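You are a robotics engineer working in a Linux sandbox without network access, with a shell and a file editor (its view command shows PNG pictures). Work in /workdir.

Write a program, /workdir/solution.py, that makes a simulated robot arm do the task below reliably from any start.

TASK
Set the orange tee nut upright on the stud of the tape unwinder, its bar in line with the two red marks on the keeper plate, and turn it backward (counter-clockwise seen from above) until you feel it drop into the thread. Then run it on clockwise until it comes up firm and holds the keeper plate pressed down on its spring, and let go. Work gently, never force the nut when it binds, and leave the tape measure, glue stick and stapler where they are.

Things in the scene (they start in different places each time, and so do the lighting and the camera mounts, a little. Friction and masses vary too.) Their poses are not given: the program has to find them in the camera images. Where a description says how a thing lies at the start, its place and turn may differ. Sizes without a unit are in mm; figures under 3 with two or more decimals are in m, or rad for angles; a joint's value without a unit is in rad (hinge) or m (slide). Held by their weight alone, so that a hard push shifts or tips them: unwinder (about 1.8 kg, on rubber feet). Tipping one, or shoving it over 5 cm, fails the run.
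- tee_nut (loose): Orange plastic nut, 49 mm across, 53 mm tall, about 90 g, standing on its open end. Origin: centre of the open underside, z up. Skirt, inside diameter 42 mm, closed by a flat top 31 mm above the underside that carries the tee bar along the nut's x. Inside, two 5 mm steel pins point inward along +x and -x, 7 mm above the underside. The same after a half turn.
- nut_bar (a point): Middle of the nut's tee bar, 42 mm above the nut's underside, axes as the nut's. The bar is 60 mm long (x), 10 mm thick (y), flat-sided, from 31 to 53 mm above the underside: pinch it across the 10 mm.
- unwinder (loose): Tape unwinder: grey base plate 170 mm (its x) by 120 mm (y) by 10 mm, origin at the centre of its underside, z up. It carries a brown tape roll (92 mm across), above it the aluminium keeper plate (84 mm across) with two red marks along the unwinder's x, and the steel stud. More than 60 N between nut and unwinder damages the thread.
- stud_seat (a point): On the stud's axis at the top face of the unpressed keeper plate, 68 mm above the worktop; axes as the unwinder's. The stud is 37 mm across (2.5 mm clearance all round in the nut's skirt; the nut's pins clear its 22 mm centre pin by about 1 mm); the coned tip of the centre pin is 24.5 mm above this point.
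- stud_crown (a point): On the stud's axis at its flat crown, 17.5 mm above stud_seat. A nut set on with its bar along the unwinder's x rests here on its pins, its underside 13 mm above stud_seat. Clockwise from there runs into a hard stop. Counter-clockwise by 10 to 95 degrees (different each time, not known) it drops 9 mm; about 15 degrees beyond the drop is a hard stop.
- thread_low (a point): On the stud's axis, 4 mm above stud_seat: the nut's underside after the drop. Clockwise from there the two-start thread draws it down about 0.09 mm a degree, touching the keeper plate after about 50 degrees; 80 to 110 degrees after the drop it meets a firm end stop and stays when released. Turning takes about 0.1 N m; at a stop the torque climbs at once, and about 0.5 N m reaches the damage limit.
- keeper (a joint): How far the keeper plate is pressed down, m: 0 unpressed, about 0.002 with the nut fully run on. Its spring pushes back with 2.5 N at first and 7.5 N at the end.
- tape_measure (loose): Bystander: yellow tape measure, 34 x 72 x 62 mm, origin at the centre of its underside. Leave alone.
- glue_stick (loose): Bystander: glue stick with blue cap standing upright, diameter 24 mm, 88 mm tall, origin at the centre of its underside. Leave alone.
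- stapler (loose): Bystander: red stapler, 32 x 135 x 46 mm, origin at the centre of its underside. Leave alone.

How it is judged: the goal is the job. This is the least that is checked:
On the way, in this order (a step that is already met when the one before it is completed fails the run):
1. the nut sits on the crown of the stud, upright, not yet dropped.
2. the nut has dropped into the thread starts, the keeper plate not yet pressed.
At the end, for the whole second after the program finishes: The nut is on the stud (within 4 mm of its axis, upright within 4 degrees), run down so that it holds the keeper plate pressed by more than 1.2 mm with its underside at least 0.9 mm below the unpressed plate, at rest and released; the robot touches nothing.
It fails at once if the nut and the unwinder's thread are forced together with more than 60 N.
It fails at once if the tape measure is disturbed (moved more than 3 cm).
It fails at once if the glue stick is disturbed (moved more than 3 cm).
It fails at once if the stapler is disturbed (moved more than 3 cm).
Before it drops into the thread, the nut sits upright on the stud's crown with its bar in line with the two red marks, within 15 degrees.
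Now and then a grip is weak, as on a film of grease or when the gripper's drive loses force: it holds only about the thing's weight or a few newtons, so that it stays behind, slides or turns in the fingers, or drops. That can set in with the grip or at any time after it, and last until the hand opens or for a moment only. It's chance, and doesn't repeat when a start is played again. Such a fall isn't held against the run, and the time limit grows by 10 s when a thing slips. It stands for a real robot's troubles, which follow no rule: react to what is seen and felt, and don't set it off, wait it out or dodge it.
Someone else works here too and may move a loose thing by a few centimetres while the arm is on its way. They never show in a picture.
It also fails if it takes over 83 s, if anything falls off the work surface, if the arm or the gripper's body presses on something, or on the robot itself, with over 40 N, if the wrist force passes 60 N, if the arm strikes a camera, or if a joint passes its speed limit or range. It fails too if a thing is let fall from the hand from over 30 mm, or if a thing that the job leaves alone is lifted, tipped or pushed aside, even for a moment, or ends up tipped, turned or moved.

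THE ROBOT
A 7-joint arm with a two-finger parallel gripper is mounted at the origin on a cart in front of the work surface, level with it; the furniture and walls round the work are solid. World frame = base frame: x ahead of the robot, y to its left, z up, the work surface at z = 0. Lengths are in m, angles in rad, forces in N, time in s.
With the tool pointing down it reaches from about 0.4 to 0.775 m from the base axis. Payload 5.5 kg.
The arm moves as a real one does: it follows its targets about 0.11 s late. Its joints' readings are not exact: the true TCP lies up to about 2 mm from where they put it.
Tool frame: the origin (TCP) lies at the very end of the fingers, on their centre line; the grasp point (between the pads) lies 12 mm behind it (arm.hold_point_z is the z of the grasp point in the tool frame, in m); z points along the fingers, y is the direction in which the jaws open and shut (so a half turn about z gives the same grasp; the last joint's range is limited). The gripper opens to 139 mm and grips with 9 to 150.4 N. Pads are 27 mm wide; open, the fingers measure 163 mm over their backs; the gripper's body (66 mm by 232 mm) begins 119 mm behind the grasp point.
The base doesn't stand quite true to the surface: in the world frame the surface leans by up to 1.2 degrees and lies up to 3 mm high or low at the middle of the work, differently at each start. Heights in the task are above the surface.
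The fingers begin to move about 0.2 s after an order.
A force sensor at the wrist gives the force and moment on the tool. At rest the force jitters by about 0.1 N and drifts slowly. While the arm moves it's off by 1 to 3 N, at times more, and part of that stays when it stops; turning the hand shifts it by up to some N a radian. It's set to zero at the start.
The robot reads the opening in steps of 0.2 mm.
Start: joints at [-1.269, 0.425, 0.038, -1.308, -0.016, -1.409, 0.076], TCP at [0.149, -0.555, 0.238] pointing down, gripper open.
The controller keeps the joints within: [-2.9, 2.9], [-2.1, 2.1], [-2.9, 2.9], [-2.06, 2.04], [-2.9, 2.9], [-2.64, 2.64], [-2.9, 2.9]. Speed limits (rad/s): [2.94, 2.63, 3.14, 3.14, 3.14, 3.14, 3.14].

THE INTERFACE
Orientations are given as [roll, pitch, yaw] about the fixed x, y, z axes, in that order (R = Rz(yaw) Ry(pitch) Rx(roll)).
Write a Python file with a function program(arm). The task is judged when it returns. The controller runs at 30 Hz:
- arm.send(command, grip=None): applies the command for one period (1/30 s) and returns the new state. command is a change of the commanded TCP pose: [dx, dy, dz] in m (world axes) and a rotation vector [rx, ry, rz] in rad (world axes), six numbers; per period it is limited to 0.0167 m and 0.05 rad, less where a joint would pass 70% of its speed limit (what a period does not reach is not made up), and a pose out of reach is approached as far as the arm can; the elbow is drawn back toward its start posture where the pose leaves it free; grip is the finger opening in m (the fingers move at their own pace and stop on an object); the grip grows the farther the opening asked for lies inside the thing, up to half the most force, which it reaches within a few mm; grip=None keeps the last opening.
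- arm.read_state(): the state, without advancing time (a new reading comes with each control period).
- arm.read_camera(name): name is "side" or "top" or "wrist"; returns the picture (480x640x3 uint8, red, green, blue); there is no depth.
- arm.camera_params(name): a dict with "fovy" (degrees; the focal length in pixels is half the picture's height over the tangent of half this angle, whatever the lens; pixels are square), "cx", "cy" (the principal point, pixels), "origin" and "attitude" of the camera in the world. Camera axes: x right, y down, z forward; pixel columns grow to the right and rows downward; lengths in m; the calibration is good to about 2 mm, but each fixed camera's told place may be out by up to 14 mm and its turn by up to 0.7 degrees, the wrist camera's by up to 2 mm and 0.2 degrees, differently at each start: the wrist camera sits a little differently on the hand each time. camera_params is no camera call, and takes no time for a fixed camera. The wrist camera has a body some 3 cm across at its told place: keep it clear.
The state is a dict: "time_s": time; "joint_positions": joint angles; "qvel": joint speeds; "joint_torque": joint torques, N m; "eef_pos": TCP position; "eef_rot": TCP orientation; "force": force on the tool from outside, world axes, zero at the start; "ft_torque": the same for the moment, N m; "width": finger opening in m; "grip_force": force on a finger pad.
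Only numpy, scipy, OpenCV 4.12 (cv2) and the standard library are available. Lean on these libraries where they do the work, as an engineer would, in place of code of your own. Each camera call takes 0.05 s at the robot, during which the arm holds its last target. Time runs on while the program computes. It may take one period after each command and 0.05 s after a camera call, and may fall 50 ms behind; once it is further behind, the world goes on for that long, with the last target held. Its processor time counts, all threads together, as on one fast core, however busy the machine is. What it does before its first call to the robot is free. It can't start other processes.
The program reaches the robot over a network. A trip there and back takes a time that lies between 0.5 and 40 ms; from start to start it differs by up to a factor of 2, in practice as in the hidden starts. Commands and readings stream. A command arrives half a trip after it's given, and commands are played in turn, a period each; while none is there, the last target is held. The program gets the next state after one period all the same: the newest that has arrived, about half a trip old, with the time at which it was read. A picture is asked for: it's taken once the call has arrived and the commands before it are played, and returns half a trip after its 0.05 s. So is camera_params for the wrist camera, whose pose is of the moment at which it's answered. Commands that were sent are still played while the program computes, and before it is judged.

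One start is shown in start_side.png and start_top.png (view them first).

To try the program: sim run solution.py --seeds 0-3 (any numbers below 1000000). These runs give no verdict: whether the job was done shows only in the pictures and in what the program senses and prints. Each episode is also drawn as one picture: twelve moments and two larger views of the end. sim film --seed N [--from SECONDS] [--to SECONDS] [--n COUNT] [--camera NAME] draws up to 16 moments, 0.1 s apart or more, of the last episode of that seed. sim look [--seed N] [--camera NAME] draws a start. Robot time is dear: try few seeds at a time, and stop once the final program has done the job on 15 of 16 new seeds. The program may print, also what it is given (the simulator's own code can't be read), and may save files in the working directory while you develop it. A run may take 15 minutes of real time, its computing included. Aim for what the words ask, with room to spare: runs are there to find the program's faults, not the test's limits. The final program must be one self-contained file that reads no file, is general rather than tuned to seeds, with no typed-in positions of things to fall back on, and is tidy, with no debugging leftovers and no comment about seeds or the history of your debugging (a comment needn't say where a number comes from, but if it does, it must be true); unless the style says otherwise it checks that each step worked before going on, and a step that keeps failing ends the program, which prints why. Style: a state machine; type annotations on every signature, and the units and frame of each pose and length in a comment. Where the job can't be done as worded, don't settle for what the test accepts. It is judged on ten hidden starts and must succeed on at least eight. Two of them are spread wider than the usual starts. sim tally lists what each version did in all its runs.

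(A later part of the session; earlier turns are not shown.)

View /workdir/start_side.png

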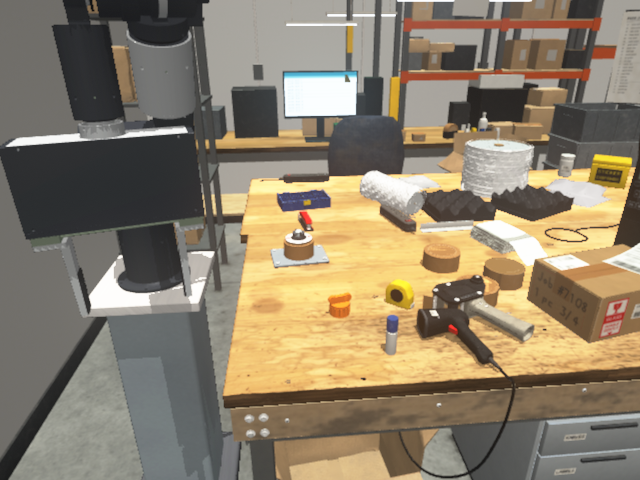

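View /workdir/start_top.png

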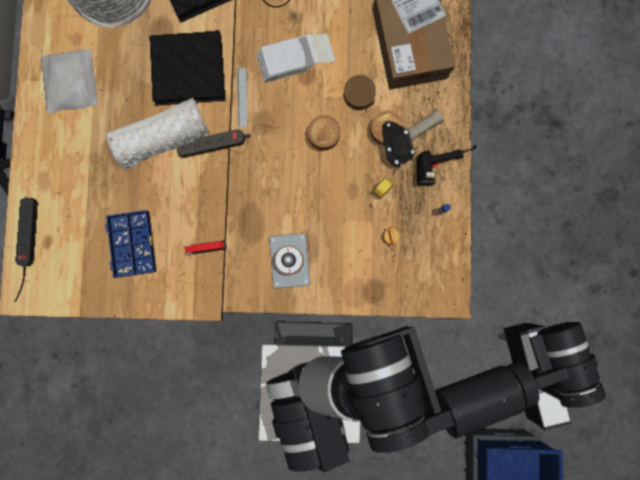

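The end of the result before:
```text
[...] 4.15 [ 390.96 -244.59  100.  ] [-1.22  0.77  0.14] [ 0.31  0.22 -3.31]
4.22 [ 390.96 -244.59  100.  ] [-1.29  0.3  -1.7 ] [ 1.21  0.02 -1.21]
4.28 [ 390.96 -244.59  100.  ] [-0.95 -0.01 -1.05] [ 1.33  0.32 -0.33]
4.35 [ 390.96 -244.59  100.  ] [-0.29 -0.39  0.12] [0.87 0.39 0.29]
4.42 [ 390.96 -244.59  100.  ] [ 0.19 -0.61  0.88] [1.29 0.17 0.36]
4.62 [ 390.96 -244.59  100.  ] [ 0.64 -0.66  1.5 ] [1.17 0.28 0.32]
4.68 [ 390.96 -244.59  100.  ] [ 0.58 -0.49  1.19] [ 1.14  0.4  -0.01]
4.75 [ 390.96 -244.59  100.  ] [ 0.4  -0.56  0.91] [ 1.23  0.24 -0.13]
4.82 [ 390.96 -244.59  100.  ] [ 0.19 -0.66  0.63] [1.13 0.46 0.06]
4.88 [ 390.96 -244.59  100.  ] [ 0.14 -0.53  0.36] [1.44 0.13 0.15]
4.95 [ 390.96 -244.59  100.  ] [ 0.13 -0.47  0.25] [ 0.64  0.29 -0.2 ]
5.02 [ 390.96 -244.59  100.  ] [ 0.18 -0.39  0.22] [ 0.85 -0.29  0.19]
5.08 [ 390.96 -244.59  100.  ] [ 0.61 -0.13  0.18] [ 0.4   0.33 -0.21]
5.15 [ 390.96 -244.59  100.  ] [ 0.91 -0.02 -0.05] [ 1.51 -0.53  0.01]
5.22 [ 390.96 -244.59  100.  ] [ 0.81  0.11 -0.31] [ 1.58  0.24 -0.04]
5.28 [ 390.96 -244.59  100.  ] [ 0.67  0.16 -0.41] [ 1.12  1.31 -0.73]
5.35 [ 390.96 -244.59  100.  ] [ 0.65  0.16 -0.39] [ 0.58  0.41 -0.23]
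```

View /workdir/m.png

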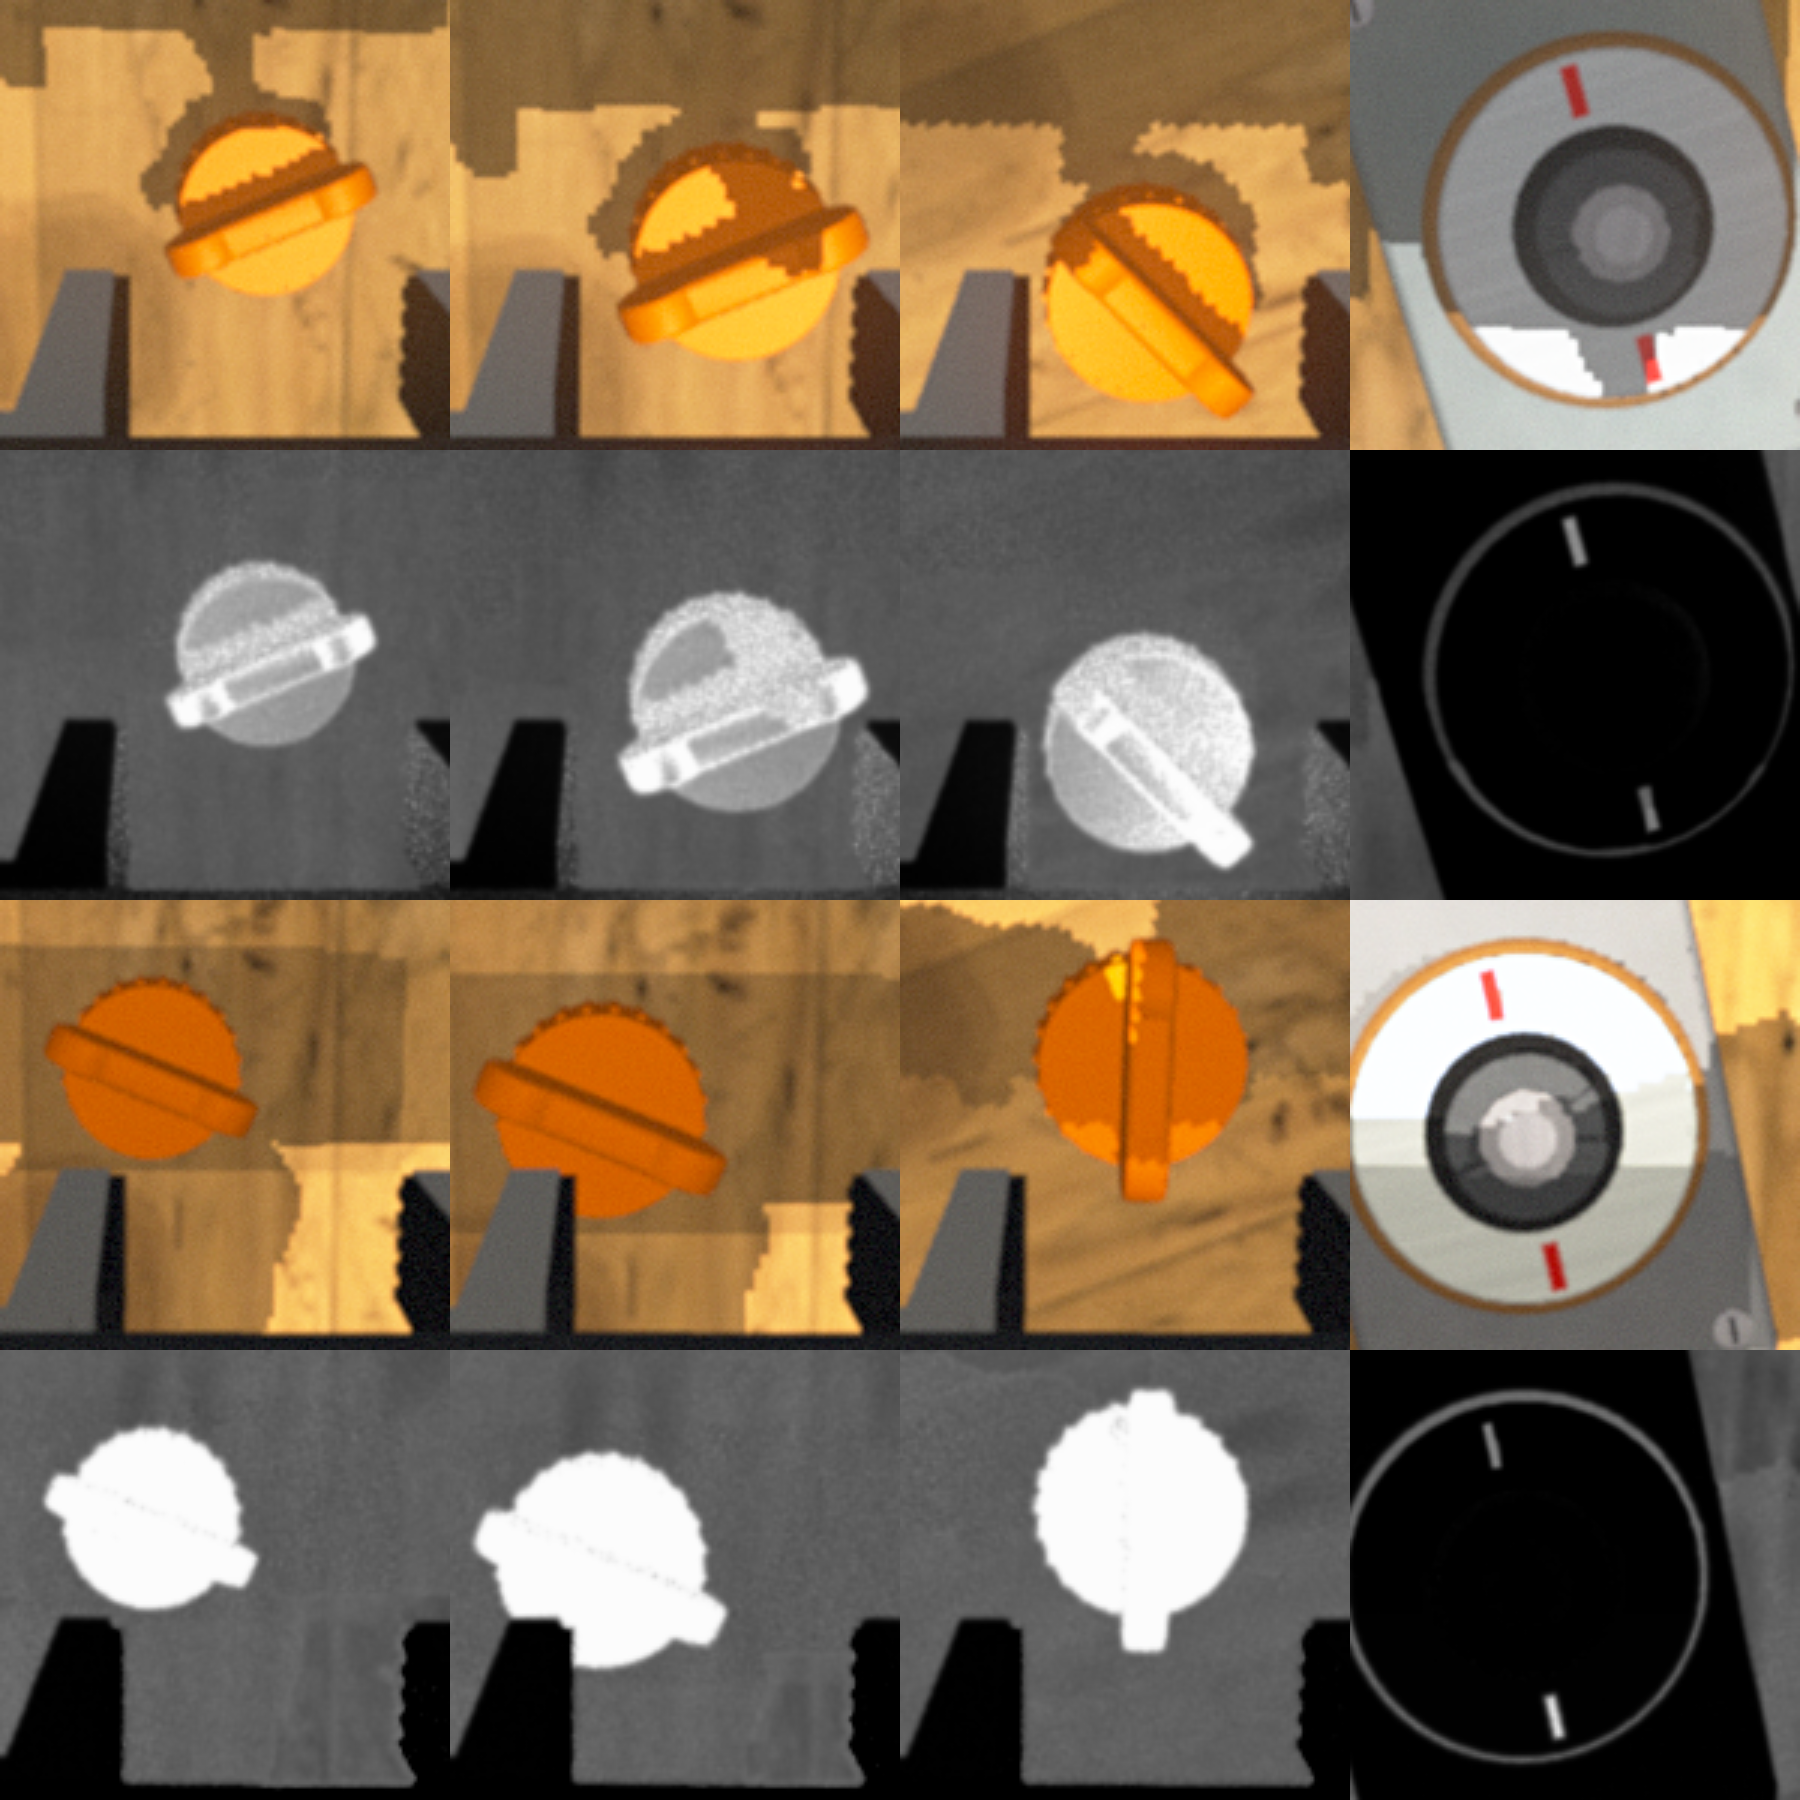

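```bash
cd /workdir; cat > solution.py <<'E'
"""Set the tee nut on the unwinder's stud, back it into the thread and run it home.

Units are m, rad, s, N and N m unless a comment says otherwise.
World frame: the robot's base, z up. Tool frame: origin at the TCP, z along the fingers,
y along the jaws' travel. The tool always points down, so a hand pose is a world position
and a yaw: the angle of tool x about world z, counter-clockwise seen from above.
"""
from collections import Counter
from enum import Enum, auto
from typing import Any, Callable, NamedTuple, Optional

import cv2
import numpy as np
from scipy import ndimage
from scipy.optimize import least_squares
from scipy.spatial import ConvexHull
from scipy.spatial.transform import Rotation

# The nut: m, heights above its underside.
NUT_RADIUS = 0.0245
NUT_SHOULDER = 0.031
NUT_HEIGHT = 0.053
BAR_LENGTH = 0.060
BAR_THICKNESS = 0.010

# The unwinder: m, heights above the worktop.
BASE_SIZE = (0.170, 0.120)
BASE_HEIGHT = 0.010
SEAT_HEIGHT = 0.068
MARK_SPACING = 0.066  # between the centres of the red marks

# The stud: m, heights above the seat.
TIP_HEIGHT = 0.0245
CROWN_REST = 0.013  # the nut's underside while it rests on the crown
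DROP_DEPTH = 0.009
THREAD_LEAD = 0.00009 / np.radians(1)  # m/rad

# The robot.
PERIOD = 1 / 30  # s
REACH = (0.41, 0.76)  # m from the base axis, for poses to look from
WRIST_LIMIT = 2.8  # rad, last joint
VISIBLE_ROWS = 298  # px; the gripper's body hides the wrist picture below this row
TRAVEL_Z = 0.150  # m, world z of the TCP at which a held nut clears stud and bystanders
JAWS_OPEN = 0.028  # m; clears the bar, and the fingertips still meet the nut's shoulder
JAWS_SHUT = 0.006  # m
TIP_GAP = 0.001  # m between the fingertips and the nut's shoulder in the grasp

# Contact.
TOUCH_FORCE = 2.5  # N
PRESS_FORCE = 5.0  # N, keeps the nut on the crown
SIDE_DEADBAND = 2.0  # N
ABORT_FORCE = 25.0  # N
YIELD_RATE = 0.0003  # m/s per N
STOP_TORQUE = 0.2  # N m

MAX_TRIES = 3  # failures of one step that end the program


class StepFailed(Exception):
    """A step did not work; `retry` is the state from which to try again."""

    def __init__(self, reason: str, retry: "State") -> None:
        super().__init__(reason)
        self.retry = retry


class State(Enum):
    SURVEY = auto()
    CALIBRATE = auto()
    FIND_NUT = auto()
    GRASP = auto()
    CARRY = auto()
    AIM = auto()
    SEAT = auto()
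    TURN_BACK = auto()
    RUN_ON = auto()
    RELEASE = auto()
    PUT_BACK = auto()
    BACK_OFF = auto()
    DONE = auto()


class Pose(NamedTuple):
    position: np.ndarray  # m, world
    yaw: float  # rad, about world z


def turned(vector: np.ndarray, yaw: float) -> np.ndarray:
    """The vector(s) turned by `yaw` (rad) about z."""
    return Rotation.from_euler("z", yaw).apply(vector)


def at_height(position: np.ndarray, z: float) -> np.ndarray:
    """The point above or below `position` at height `z` (all m, world)."""
    return np.array([position[0], position[1], z])


def nearest_half_turn(yaw: float, reference: float) -> float:
    """`yaw` plus the number of half turns that brings it nearest `reference` (rad)."""
    return reference + (yaw - reference + np.pi / 2) % np.pi - np.pi / 2


def bearing(vector: np.ndarray) -> float:
    """The direction (rad, about world z) of a world vector."""
    return float(np.arctan2(vector[1], vector[0]))


def in_work_area(points: np.ndarray) -> np.ndarray:
    """Whether the points (m, world) lie ahead of the robot and about within its reach."""
    radius = np.hypot(points[..., 0], points[..., 1])
    return (points[..., 0] > 0.2) & (radius > 0.33) & (radius < 0.82)


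# ---------------------------------------------------------------------------- vision


class View:
    """A picture, as colour measures that shadows barely change, and its camera."""

    def __init__(self, image: np.ndarray, params: dict, shift: np.ndarray) -> None:
        """`shift` (m, world) corrects the camera's told place."""
        focal = image.shape[0] / 2 / np.tan(np.radians(params["fovy"]) / 2)  # px
        self.matrix = np.array([[focal, 0, params["cx"]], [0, focal, params["cy"]], [0, 0, 1]])
        self.origin = np.asarray(params["origin"]) + shift  # m, world
        self.axes = Rotation.from_euler("xyz", params["attitude"]).as_matrix()  # camera to world
        self.red, green, blue = cv2.split(cv2.GaussianBlur(image.astype(np.float32), (0, 0), 0.8))
        self.saturation = (self.red - blue) / (self.red + 1)  # 0 grey, 1 pure warm colour
        self.hue = (green - blue) / np.maximum(self.red - blue, 1)  # 0 red, 1 yellow
        saturation, hue = self.saturation[::4, ::4], self.hue[::4, ::4]
        wood = (saturation > 0.3) & (self.red[::4, ::4] > 60)
        self.wood_saturation = float(np.median(saturation[wood]))
        self.wood_hue = float(np.median(hue[wood]))

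    def project(self, points: np.ndarray) -> np.ndarray:
        """Pixels (column, row) of points (m, world)."""
        rays = (points - self.origin) @ self.axes @ self.matrix.T
        return rays[..., :2] / rays[..., 2:]

    def on_plane(self, pixels: np.ndarray, z: float) -> np.ndarray:
        """The points (m, world) at height `z` that the pixels (column, row) show."""
        rays = np.insert(np.asarray(pixels, float), 2, 1, axis=-1)
        rays = rays @ (self.axes @ np.linalg.inv(self.matrix)).T
        return self.origin + rays * (z - self.origin[2]) / rays[..., 2:]

    def pixel_size(self, z: float) -> float:
        """What a pixel spans (m) at world height `z` (m) below the camera."""
        return (self.origin[2] - z) / self.matrix[0, 0]


def spot_unwinder(top: View) -> Optional[Pose]:
    """The rough pose of the stud's seat: the grey rectangle of the base plate's size."""
    grey = (top.saturation < top.wood_saturation / 2).astype(np.uint8)
    best, least_misfit = None, 0.035  # m
    for contour in cv2.findContours(grey, cv2.RETR_LIST, cv2.CHAIN_APPROX_SIMPLE)[0]:
        outline = top.on_plane(contour[:, 0], BASE_HEIGHT)[:, :2]  # m, world
        centre, (length, width), degrees = cv2.minAreaRect(outline.astype(np.float32))
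        if length < width:
            length, width, degrees = width, length, degrees + 90
        misfit = abs(length - BASE_SIZE[0]) + abs(width - BASE_SIZE[1])
        seat = at_height(np.array(centre), SEAT_HEIGHT)
        if misfit < least_misfit and in_work_area(seat):
            least_misfit = misfit
            best = Pose(seat, nearest_half_turn(np.radians(degrees), bearing(seat)))
    return best


def spot_nut(top: View) -> Optional[np.ndarray]:
    """The nut's rough place (m, world): the orange spot more saturated than the wood round it."""
    levels = (np.clip(top.saturation, 0, 1) * 255).astype(np.uint8)
    surround = np.maximum(cv2.medianBlur(levels, 41) / 255, top.wood_saturation - 0.03)
    tint = top.hue - top.wood_hue
    excess = np.clip(top.saturation - surround, 0, None) * ((tint > -0.3) & (tint < 0.13))
    size = int(1.6 * NUT_RADIUS / top.pixel_size(NUT_SHOULDER)) | 1  # px
    score = cv2.blur(excess, (size, size))
    rows, columns = np.nonzero(score > 0.05)
    places = top.on_plane(np.column_stack([columns, rows]), NUT_SHOULDER)
    scores = score[rows, columns] * in_work_area(places)
    return at_height(places[scores.argmax()], 0.0) if scores.any() else None


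def measure_seat(view: View) -> Optional[Pose]:
    """The seat's pose from the two red marks; their apparent spacing gives its height."""
    redness = np.clip(top_red(view), 0, None)
    labels, count = ndimage.label(redness > 0.42)
    areas = np.bincount(labels.ravel()) * view.pixel_size(SEAT_HEIGHT) ** 2  # m^2
    return None
E
python3 - <<'E'
s=open('/workdir/solution.py').read()
s=s[:s.index('def measure_seat')]
s+='''def measure_seat(view: View) -> Optional[Pose]:
    """The seat's pose from the two red marks; their apparent spacing gives its height."""
    red = (view.saturation > 0.3) & (view.hue < 0.22) & (view.red > 50)
    _, _, stats, centres = cv2.connectedComponentsWithStats(red[:VISIBLE_ROWS].astype(np.uint8))
    areas = stats[:, cv2.CC_STAT_AREA] * view.pixel_size(SEAT_HEIGHT) ** 2  # m^2
    marks = view.on_plane(centres[(areas > 20e-6) & (areas < 100e-6)], SEAT_HEIGHT)  # m, world
    for first, second in combinations(marks, 2):
        scale = MARK_SPACING / np.linalg.norm(first - second)
        if abs(scale - 1) < 0.05:
            seat = view.origin + scale * ((first + second) / 2 - view.origin)
            return Pose(seat, nearest_half_turn(bearing(first - second), bearing(seat)))
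    return None


def nut_solids() -> list[np.ndarray]:
    """Points (m, nut frame) whose convex hulls are the skirt and the round-ended bar."""
    angles = np.linspace(0, 2 * np.pi, 40, endpoint=False)
    ring = np.column_stack([np.cos(angles), np.sin(angles)])
    end = (NUT_HEIGHT - NUT_SHOULDER) / 2  # radius of the bar's ends
    skirt = [np.insert(NUT_RADIUS * ring, 2, z, axis=1) for z in (0.0, NUT_SHOULDER)]
    bar = [np.insert(end * ring + [x, NUT_SHOULDER + end], 1, y, axis=1)
           for x in (end - BAR_LENGTH / 2, BAR_LENGTH / 2 - end)
           for y in (-BAR_THICKNESS / 2, BAR_THICKNESS / 2)]
    return [np.vstack(skirt), np.vstack(bar)]


def nut_outline(view: View, near: np.ndarray) -> Optional[np.ndarray]:
    """Outline pixels of the nut-sized orange patch nearest a nut at `near` (m, world)."""
    shoulder = near + [0, 0, NUT_SHOULDER]
    vivid = (view.saturation > view.wood_saturation + 0.09) & (view.red > 70)
    mask = cv2.morphologyEx(vivid[:VISIBLE_ROWS].astype(np.uint8), cv2.MORPH_OPEN, np.ones((3, 3)))
    outlines = []
    for contour in cv2.findContours(mask, cv2.RETR_EXTERNAL, cv2.CHAIN_APPROX_NONE)[0]:
        area = cv2.contourArea(contour) * view.pixel_size(shoulder[2]) ** 2  # m^2
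        if 0.25 < area / (np.pi * NUT_RADIUS ** 2) < 2:
            outlines.append(contour[:, 0])
    expected = view.project(shoulder)
    return min(outlines, key=lambda o: np.linalg.norm(o.mean(axis=0) - expected), default=None)


def measure_nut(view: View, near: np.ndarray) -> Optional[tuple[Pose, float]]:
    """Fit an upright nut's silhouette near `near` (m, world): its pose and the misfit (px)."""
    outline = nut_outline(view, near)
    if outline is None:
        return None
    solids = nut_solids()

    def distances(guess: np.ndarray) -> np.ndarray:
        """Outline to silhouette (px), for x, y (m, world), yaw (rad) and edge blur (px)."""
        x, y, yaw, blur = guess
        hulls = [ConvexHull(view.project(turned(s, yaw) + [x, y, near[2]])).equations for s in solids]
        return np.min([(outline @ h[:, :2].T + h[:, 2]).max(axis=1) for h in hulls], axis=0) - blur

    points = view.on_plane(outline, near[2] + NUT_SHOULDER)  # m, world
    centre = points.mean(axis=0)
    bar_end = points[np.linalg.norm(points - centre, axis=1).argmax()]
    fit = least_squares(distances, [*centre[:2], bearing(bar_end - centre), 0.0],
                        x_scale=[0.001, 0.001, 0.05, 1.0], loss="soft_l1", max_nfev=20)
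    return Pose(at_height(fit.x, near[2]), fit.x[2]), float(np.sqrt(np.mean(fit.fun ** 2)))


def outline_shift(before: np.ndarray, after: np.ndarray) -> float:
    """How far (px) an outline has moved between two pictures."""
    return float(np.mean(KDTree(before).query(after)[0]))


# ---------------------------------------------------------------------------- motion


class Hand:
    """Streams poses to the arm and reads its senses."""

    def __init__(self, arm: Any) -> None:
        self.arm = arm
        self.state = arm.read_state()
        self.target = self.pose  # the commanded pose
        self.opening = JAWS_OPEN  # m
        self.zero = np.zeros(4)  # the sensor's offset: force (N) and moment about z (N m), world
        self.camera_shift = np.zeros(3)  # m, true less told wrist camera place, world at yaw 0

    @property
    def pose(self) -> Pose:
        """The TCP's measured pose."""
        return Pose(np.array(self.state["eef_pos"]), float(self.state["eef_rot"][2]))

    @property
    def z(self) -> float:
        """The TCP's measured height (m, world)."""
        return float(self.state["eef_pos"][2])

    @property
    def force(self) -> np.ndarray:
        """The force on the tool (N, world)."""
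        return self.state["force"] - self.zero[:3]

    @property
    def torque(self) -> float:
        """The moment on the tool (N m) about world z."""
        return float(self.state["ft_torque"][2] - self.zero[3])

    def step(self, shift: np.ndarray, turn: float = 0.0) -> None:
        """Shift (m, world) and turn (rad) the commanded pose in one period."""
        self.state = self.arm.send([*shift, 0.0, 0.0, turn], grip=self.opening)
        self.target = Pose(self.target.position + shift, self.target.yaw + turn)

    def wait(self, seconds: float) -> None:
        for _ in range(round(seconds / PERIOD)):
            self.step(np.zeros(3))

    def tare(self) -> None:
        """Zero the force sensor; the hand must be at rest and unloaded."""
        readings = []
        for _ in range(6):
            self.wait(PERIOD)
            readings.append([*self.state["force"], self.state["ft_torque"][2]])
        self.zero = np.mean(readings, axis=0)

    def set_jaws(self, opening: float) -> None:
        """Ask for an opening (m) and wait for the fingers to stop."""
        self.opening = opening
        self.wait(0.35)
        for _ in range(15):
            width = self.state["width"]
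            self.wait(0.1)
            if abs(self.state["width"] - width) < 0.0003:
                return

    def glide(self, position: np.ndarray, yaw: float) -> None:
        """Command a smooth straight move to a position (m, world) and yaw (rad)."""
        shift, turn = position - self.target.position, yaw - self.target.yaw
        distance = np.linalg.norm(shift)
        seconds = max(distance / 0.26, 2.8 * np.sqrt(distance), abs(turn) / 0.9, 0.2)
        progress = (1 - np.cos(np.linspace(0, np.pi, int(seconds / PERIOD) + 2))) / 2
        for share in np.diff(progress):
            self.step(share * shift, share * turn)

    def glide_to_height(self, z: float) -> None:
        """Go straight up or down to `z` (m, world)."""
        self.glide(at_height(self.target.position, z), self.target.yaw)

    def move(self, position: np.ndarray, yaw: float) -> None:
        """Glide to a position (m, world) and yaw (rad), making up what the controller cut short."""
        for _ in range(2):
            self.glide(position, yaw)
            self.wait(0.3)
            for _ in range(30):
                lag = (yaw - self.pose.yaw + np.pi) % (2 * np.pi) - np.pi  # rad
                if np.linalg.norm(self.pose.position - position) < 0.001 and abs(lag) < 0.005:
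                    return
                self.wait(PERIOD)
            self.target = Pose(self.pose.position, yaw - lag)

    def comply(self, sink_rate: float, turn_rate: float = 0.0) -> None:
        """Sink (m/s) and turn (rad/s) for one period, giving way to side forces."""
        side = self.force[:2]
        give = YIELD_RATE * (side - np.clip(side, -SIDE_DEADBAND, SIDE_DEADBAND))  # m/s, world
        self.step(np.append(give, -sink_rate) * PERIOD, turn_rate * PERIOD)

    def touch_down(self, lowest: float, speed: float) -> bool:
        """Sink (m/s) until something is touched; False if `lowest` (m, world z) comes first."""
        while self.force[2] < TOUCH_FORCE:
            if self.target.position[2] < lowest:
                return False
            self.comply(speed)
        self.step(np.array([0.0, 0.0, self.z - self.target.position[2]]))
        return True

    def look(self) -> View:
        """A picture from the wrist camera; the hand must be at rest."""
        return View(self.arm.read_camera("wrist"), self.arm.camera_params("wrist"),
                    turned(self.camera_shift, self.target.yaw))

    def look_down_on(self, point: np.ndarray, yaw: float) -> View:
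        """A picture from as straight above `point` (m, world) as the reach allows at `yaw` (rad)."""
        place = point - turned(self.camera_mount, yaw)
        radius = np.hypot(place[0], place[1])
        self.move(at_height(place * np.clip(radius, *REACH) / radius, TRAVEL_Z), yaw)
        return self.look()


# ---------------------------------------------------------------------------- the job


class Job:
    """The state machine: each state's method returns the next state or raises StepFailed."""

    def __init__(self, arm: Any) -> None:
        self.arm = arm
        self.hand = Hand(arm)
        self.home = self.hand.pose  # the hand hides nothing from the top camera here
        self.calibrated = False
        self.seat: Optional[Pose] = None  # the stud's seat, yaw along the red marks
        self.nut: Optional[Pose] = None  # the nut's underside on the worktop, yaw along its bar
        self.held_outline: Optional[np.ndarray] = None  # px, the nut just after the grasp
        self.held_width = BAR_THICKNESS  # m, the opening read just after the grasp
        self.crown_z = 0.0  # m, world z of the TCP with the nut on the crown
        self.drop: Optional[Pose] = None  # the TCP with the nut just dropped

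    def run(self) -> None:
        steps: dict[State, Callable[[], State]] = {
            State.SURVEY: self.survey, State.CALIBRATE: self.calibrate,
            State.FIND_NUT: self.find_nut, State.GRASP: self.grasp, State.CARRY: self.carry,
            State.AIM: self.aim, State.SEAT: self.set_on_crown, State.TURN_BACK: self.turn_back,
            State.RUN_ON: self.run_on, State.RELEASE: self.release,
        }
        failures: Counter[State] = Counter()
        state = State.SURVEY
        while state is not State.DONE:
            print(f"{self.hand.state['time_s']:5.1f} s  {state.name}")
            try:
                state = steps[state]()
            except StepFailed as failure:
                failures[state] += 1
                print(f"{state.name} failed: {failure}")
                return
        print("The nut is run home and released.")

    def survey(self) -> State:
        top = View(self.arm.read_camera("top"), self.arm.camera_params("top"), np.zeros(3))
        self.seat, place = spot_unwinder(top), spot_nut(top)
        self.nut = Pose(place, bearing(place))
        return State.CALIBRATE

    def calibrate(self) -> State:
        yaws = bearing(self.seat.position) + np.radians([-75, 15])
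        seats = [measure_seat(self.hand.look_down_on(self.seat.position, yaw)) for yaw in yaws]
        first, second = Rotation.from_euler("z", yaws[:, None]).as_matrix()[:, :2, :2]
        shift = np.linalg.solve(first - second, (seats[1].position - seats[0].position)[:2])
        print(seats, shift)
        self.hand.camera_shift[:2] += shift
        self.seat = seats[1]
        return State.FIND_NUT

    def find_nut(self) -> State:
        yaw = self.seat.yaw
        for _ in range(2):
            self.nut, misfit = measure_nut(self.hand.look_down_on(self.nut.position, yaw), self.nut.position)
            print(self.nut, misfit)
            yaw = nearest_half_turn(self.nut.yaw, (self.seat.yaw + bearing(self.nut.position)) / 2 if _ == 0 else yaw)
        self.nut = Pose(self.nut.position, yaw)
        return State.GRASP

    def grasp(self) -> State:
        hand = self.hand
        hand.glide(at_height(self.nut.position, 0.11), self.nut.yaw)
        hand.move(at_height(self.nut.position, NUT_HEIGHT + 0.015), self.nut.yaw)
        hand.look()
        hand.tare()
        hand.touch_down(NUT_SHOULDER + 0.008, 0.025) or hand.touch_down(NUT_SHOULDER - 0.012, 0.008)
        print("touch", hand.z)
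        hand.glide_to_height(hand.z + TIP_GAP)
        hand.set_jaws(JAWS_SHUT)
        print(hand.state["width"], hand.state["grip_force"], hand.z)
        hand.look()
        return State.CARRY

    def carry(self) -> State:
        self.hand.glide_to_height(TRAVEL_Z)
        self.hand.look()
        return State.AIM

    def aim(self) -> State:
        self.seat = measure_seat(self.hand.look_down_on(*self.seat))
        print(self.seat)
        return State.SEAT

    def set_on_crown(self) -> State:
        hand = self.hand
        level = self.seat.position[2] + NUT_SHOULDER + TIP_GAP
        hand.move(at_height(self.seat.position, level + TIP_HEIGHT + 0.008), self.seat.yaw)
        hand.look()
        hand.tare()
        hand.touch_down(level + CROWN_REST - 0.006, 0.007)
        for _ in range(30):
            hand.comply(YIELD_RATE * (PRESS_FORCE - hand.force[2]))
        self.crown_z = hand.z
        print("crown error", hand.z - level - CROWN_REST)
        return State.TURN_BACK

    def turn_back(self) -> State:
        hand = self.hand
        for _ in range(600):
            f = hand.force[2]
            if self.crown_z - hand.z > 0.006 and f > TOUCH_FORCE:
                break
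            rate = np.radians(15) * np.clip(f / PRESS_FORCE * 2 - 0.6, 0, 1) * (hand.torque > -0.15)
            hand.comply(YIELD_RATE * (PRESS_FORCE - f) + 0.002 * (f < 1.5), rate)
        self.drop = Pose(hand.pose.position, hand.target.yaw)
        print("drop", self.crown_z - hand.z, np.degrees(hand.target.yaw - self.seat.yaw))
        return State.RUN_ON

    def run_on(self) -> State:
        hand = self.hand
        while hand.torque < STOP_TORQUE and np.linalg.norm(hand.force) < ABORT_FORCE:
            angle = self.drop.yaw - hand.target.yaw
            if angle > np.radians(130):
                break
            rate = np.radians(20 if angle < np.radians(70) else 8)
            hand.comply(THREAD_LEAD * rate + YIELD_RATE * (2 - hand.force[2]), -rate)
        print("end", self.crown_z - hand.z, np.degrees(self.drop.yaw - hand.target.yaw))
        hand.wait(0.6)
        return State.RELEASE

    def release(self) -> State:
        self.hand.set_jaws(JAWS_OPEN)
        self.hand.glide_to_height(TRAVEL_Z)
        print(measure_nut(self.hand.look_down_on(self.seat.position, self.hand.target.yaw), self.seat.position), self.hand.target.yaw)
        return State.DONE


def program(arm: Any) -> None:
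    Job(arm).run()
'''
s=s.replace("from typing","from itertools import combinations\nfrom typing").replace("import ConvexHull","import ConvexHull, KDTree")
s=s.replace("        self.camera_shift = np.zeros(3) ","""        lever = arm.camera_params("wrist")["origin"] - self.pose.position
        self.camera_mount = turned(lever, -self.pose.yaw)  # m, TCP to wrist camera, world at yaw 0
        self.camera_shift = np.zeros(3) """)
open('/workdir/solution.py','w').write(s)
E
cat > rec.py <<'E'

import pickle, zlib
_program = program
class Rec:
    def __init__(s,a): s.a=a; s.log=[]; s.shots=[]; s.c=np.zeros(6); s.marks=[]; s.pend=None
    def read_state(s): return s.a.read_state()
    def send(s,c,grip=None):
        st=s.a.send(c,grip=grip); s.c=s.c+c; s.log.append((s.c,st)); return st
    def read_camera(s,n): s.pend=s.a.read_camera(n); return s.pend
    def camera_params(s,n):
        p=s.a.camera_params(n)
        if s.pend is not None: s.shots.append((s.marks[-1][1],n,s.pend,p,s.a.read_state())); s.pend=None
        return p
def program(arm):
    global print
    import builtins
    r=Rec(arm); key="%08x"%zlib.crc32(np.array(arm.camera_params("top")["origin"]).tobytes())
    builtins.print("KEY",key)
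    def print(*a):
        builtins.print(*a)
        if isinstance(a[0],str) and " s  " in a[0]: r.marks.append((len(r.log),a[0].split()[2]))
    try: _program(r)
    finally: pickle.dump((r.log,r.shots,r.marks),open(f"d/{key}.pk","wb"))
E
cat > go.sh <<'E'
#!/bin/bash
cat solution.py $2 rec.py > dev.py; sim run dev.py --seeds $1 > out.txt
awk '/^seed [0-9]+:/{s=$2;sub(":","",s)} /KEY/{system("mv d/"$2".pk d/s"s".pk")}' out.txt
cat out.txt >> all.txt; grep -v -e KEY -e printed: out.txt | sed 's/(forces smoothed.*limit)//' | awk '/ s  [A-Z_]+$/{printf " %s@%s",$3,$1;next}{print}'
E
cat > plot.py <<'E'
import pickle,sys,cv2,numpy as np
def plot(seed,start,W=1900,H=170):
    log,shots,marks=pickle.load(open(f'd/s{seed}.pk','rb'))
    i0=[i for i,n in marks if n==start][0]
    g=lambda k:np.array([s[k] for c,s in log]); c=np.array([c for c,s in log]); t=g('time_s'); p=g('eef_pos'); yaw=np.unwrap(g('eef_rot')[:,2])
    ch=[('F',g('force')-g('force')[i0]),('Tz',g('ft_torque')[:,2:]),('z',np.minimum(p[:,2:],.135)*1e3),('err mm',np.clip((p-p[0]-c[:,:3])*1e3,-3,3)),('yaw',np.degrees(yaw)[:,None]),('yawerr',np.clip(np.degrees(yaw-yaw[0]-c[:,5]),-4,4)[:,None]),('w,grip/10',np.c_[np.minimum(g('width')*1e3,14),g('grip_force')/10])]
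    out=[];X=((t-t[i0])/(t[-1]-t[i0])*(W-70)+65)
    for n,y in ch:
        im=np.full((H,W,3),255,np.uint8); lo,hi=y[i0:].min(),y[i0:].max()+1e-6; Y=lambda v:H-10-(v-lo)/(hi-lo)*(H-25)
        for v in np.linspace(lo,hi,5): cv2.line(im,(65,int(Y(v))),(W,int(Y(v))),(225,)*3); cv2.putText(im,f'{v:.2f}',(0,int(Y(v))+4),0,.45,(0,0,0))
        for s in range(int(t[i0])+1,int(t[-1])+1):
            x=int(np.interp(s,t,X)); cv2.line(im,(x,0),(x,H),(235,)*3); cv2.putText(im,str(s),(x,H-1),0,.35,(0,0,0))
        for i,m in marks:
            if i0<=i<len(X): cv2.line(im,(int(X[i]),0),(int(X[i]),H),(150,0,150))
        for k in range(y.shape[1]): cv2.polylines(im,[np.c_[X,Y(y[:,k])][i0:].astype(np.int32)],False,[(0,0,220),(0,160,0),(220,0,0)][k])
        cv2.putText(im,n,(70,12),0,.5,(0,0,0)); out.append(im)
    return np.vstack(out)
S=sys.argv[1].split(',')
cv2.imwrite('m.png',np.hstack([plot(s,sys.argv[2],1900//len(S)) for s in S]))
E
chmod +x go.sh; ./go.sh 1 && python3 plot.py 1 GRASP
```

View /workdir/m.png

```text
seed 1: ran (43.08 s, 0.06 s of it while the program computed)
  peaks : {'wrist_N': 29.77, 'joint_speed': 0.71}
 SURVEY@0.0 CALIBRATE@0.0    [Pose(position=array([0.46138372, 0.18362843, 0.06931237]), yaw=0.3677041609857954), Pose(position=array([0.457745  , 0.18357538, 0.06862863]), yaw=0.3673277474222303)] [ 0.00028263 -0.00255767]
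 FIND_NUT@7.5    Pose(position=array([ 0.52464759, -0.15310599,  0.        ]), yaw=np.float64(1.9546004329933293)) 0.6171117516354675
    Pose(position=array([ 0.5247796 , -0.15322888,  0.        ]), yaw=np.float64(1.9478692230953842)) 0.516663001212708
 GRASP@11.9    touch 0.030872809425218584
    0.009810000000000001 75.6591384257672 0.0309887012521409
 CARRY@17.1 AIM@18.2    Pose(position=array([0.4592414 , 0.18171593, 0.06837872]), yaw=0.36953448230160557)
 SEAT@20.4    crown error -0.0009526593759850033
 TURN_BACK@26.0    drop 0.008993716295574716 41.93193923399604
 RUN_ON@32.5    end 0.014841994823697774 91.20000000000005
 RELEASE@39.2    (Pose(position=array([0.45736102, 0.18088464, 0.06837872]), yaw=np.float64(2.801766160426975)), 0.6719117180630519) -0.4903553941378039
    The nut is run home and released.
seed 1 drawn, picture: /workdir/pics/film_4_1.png
1 run
```

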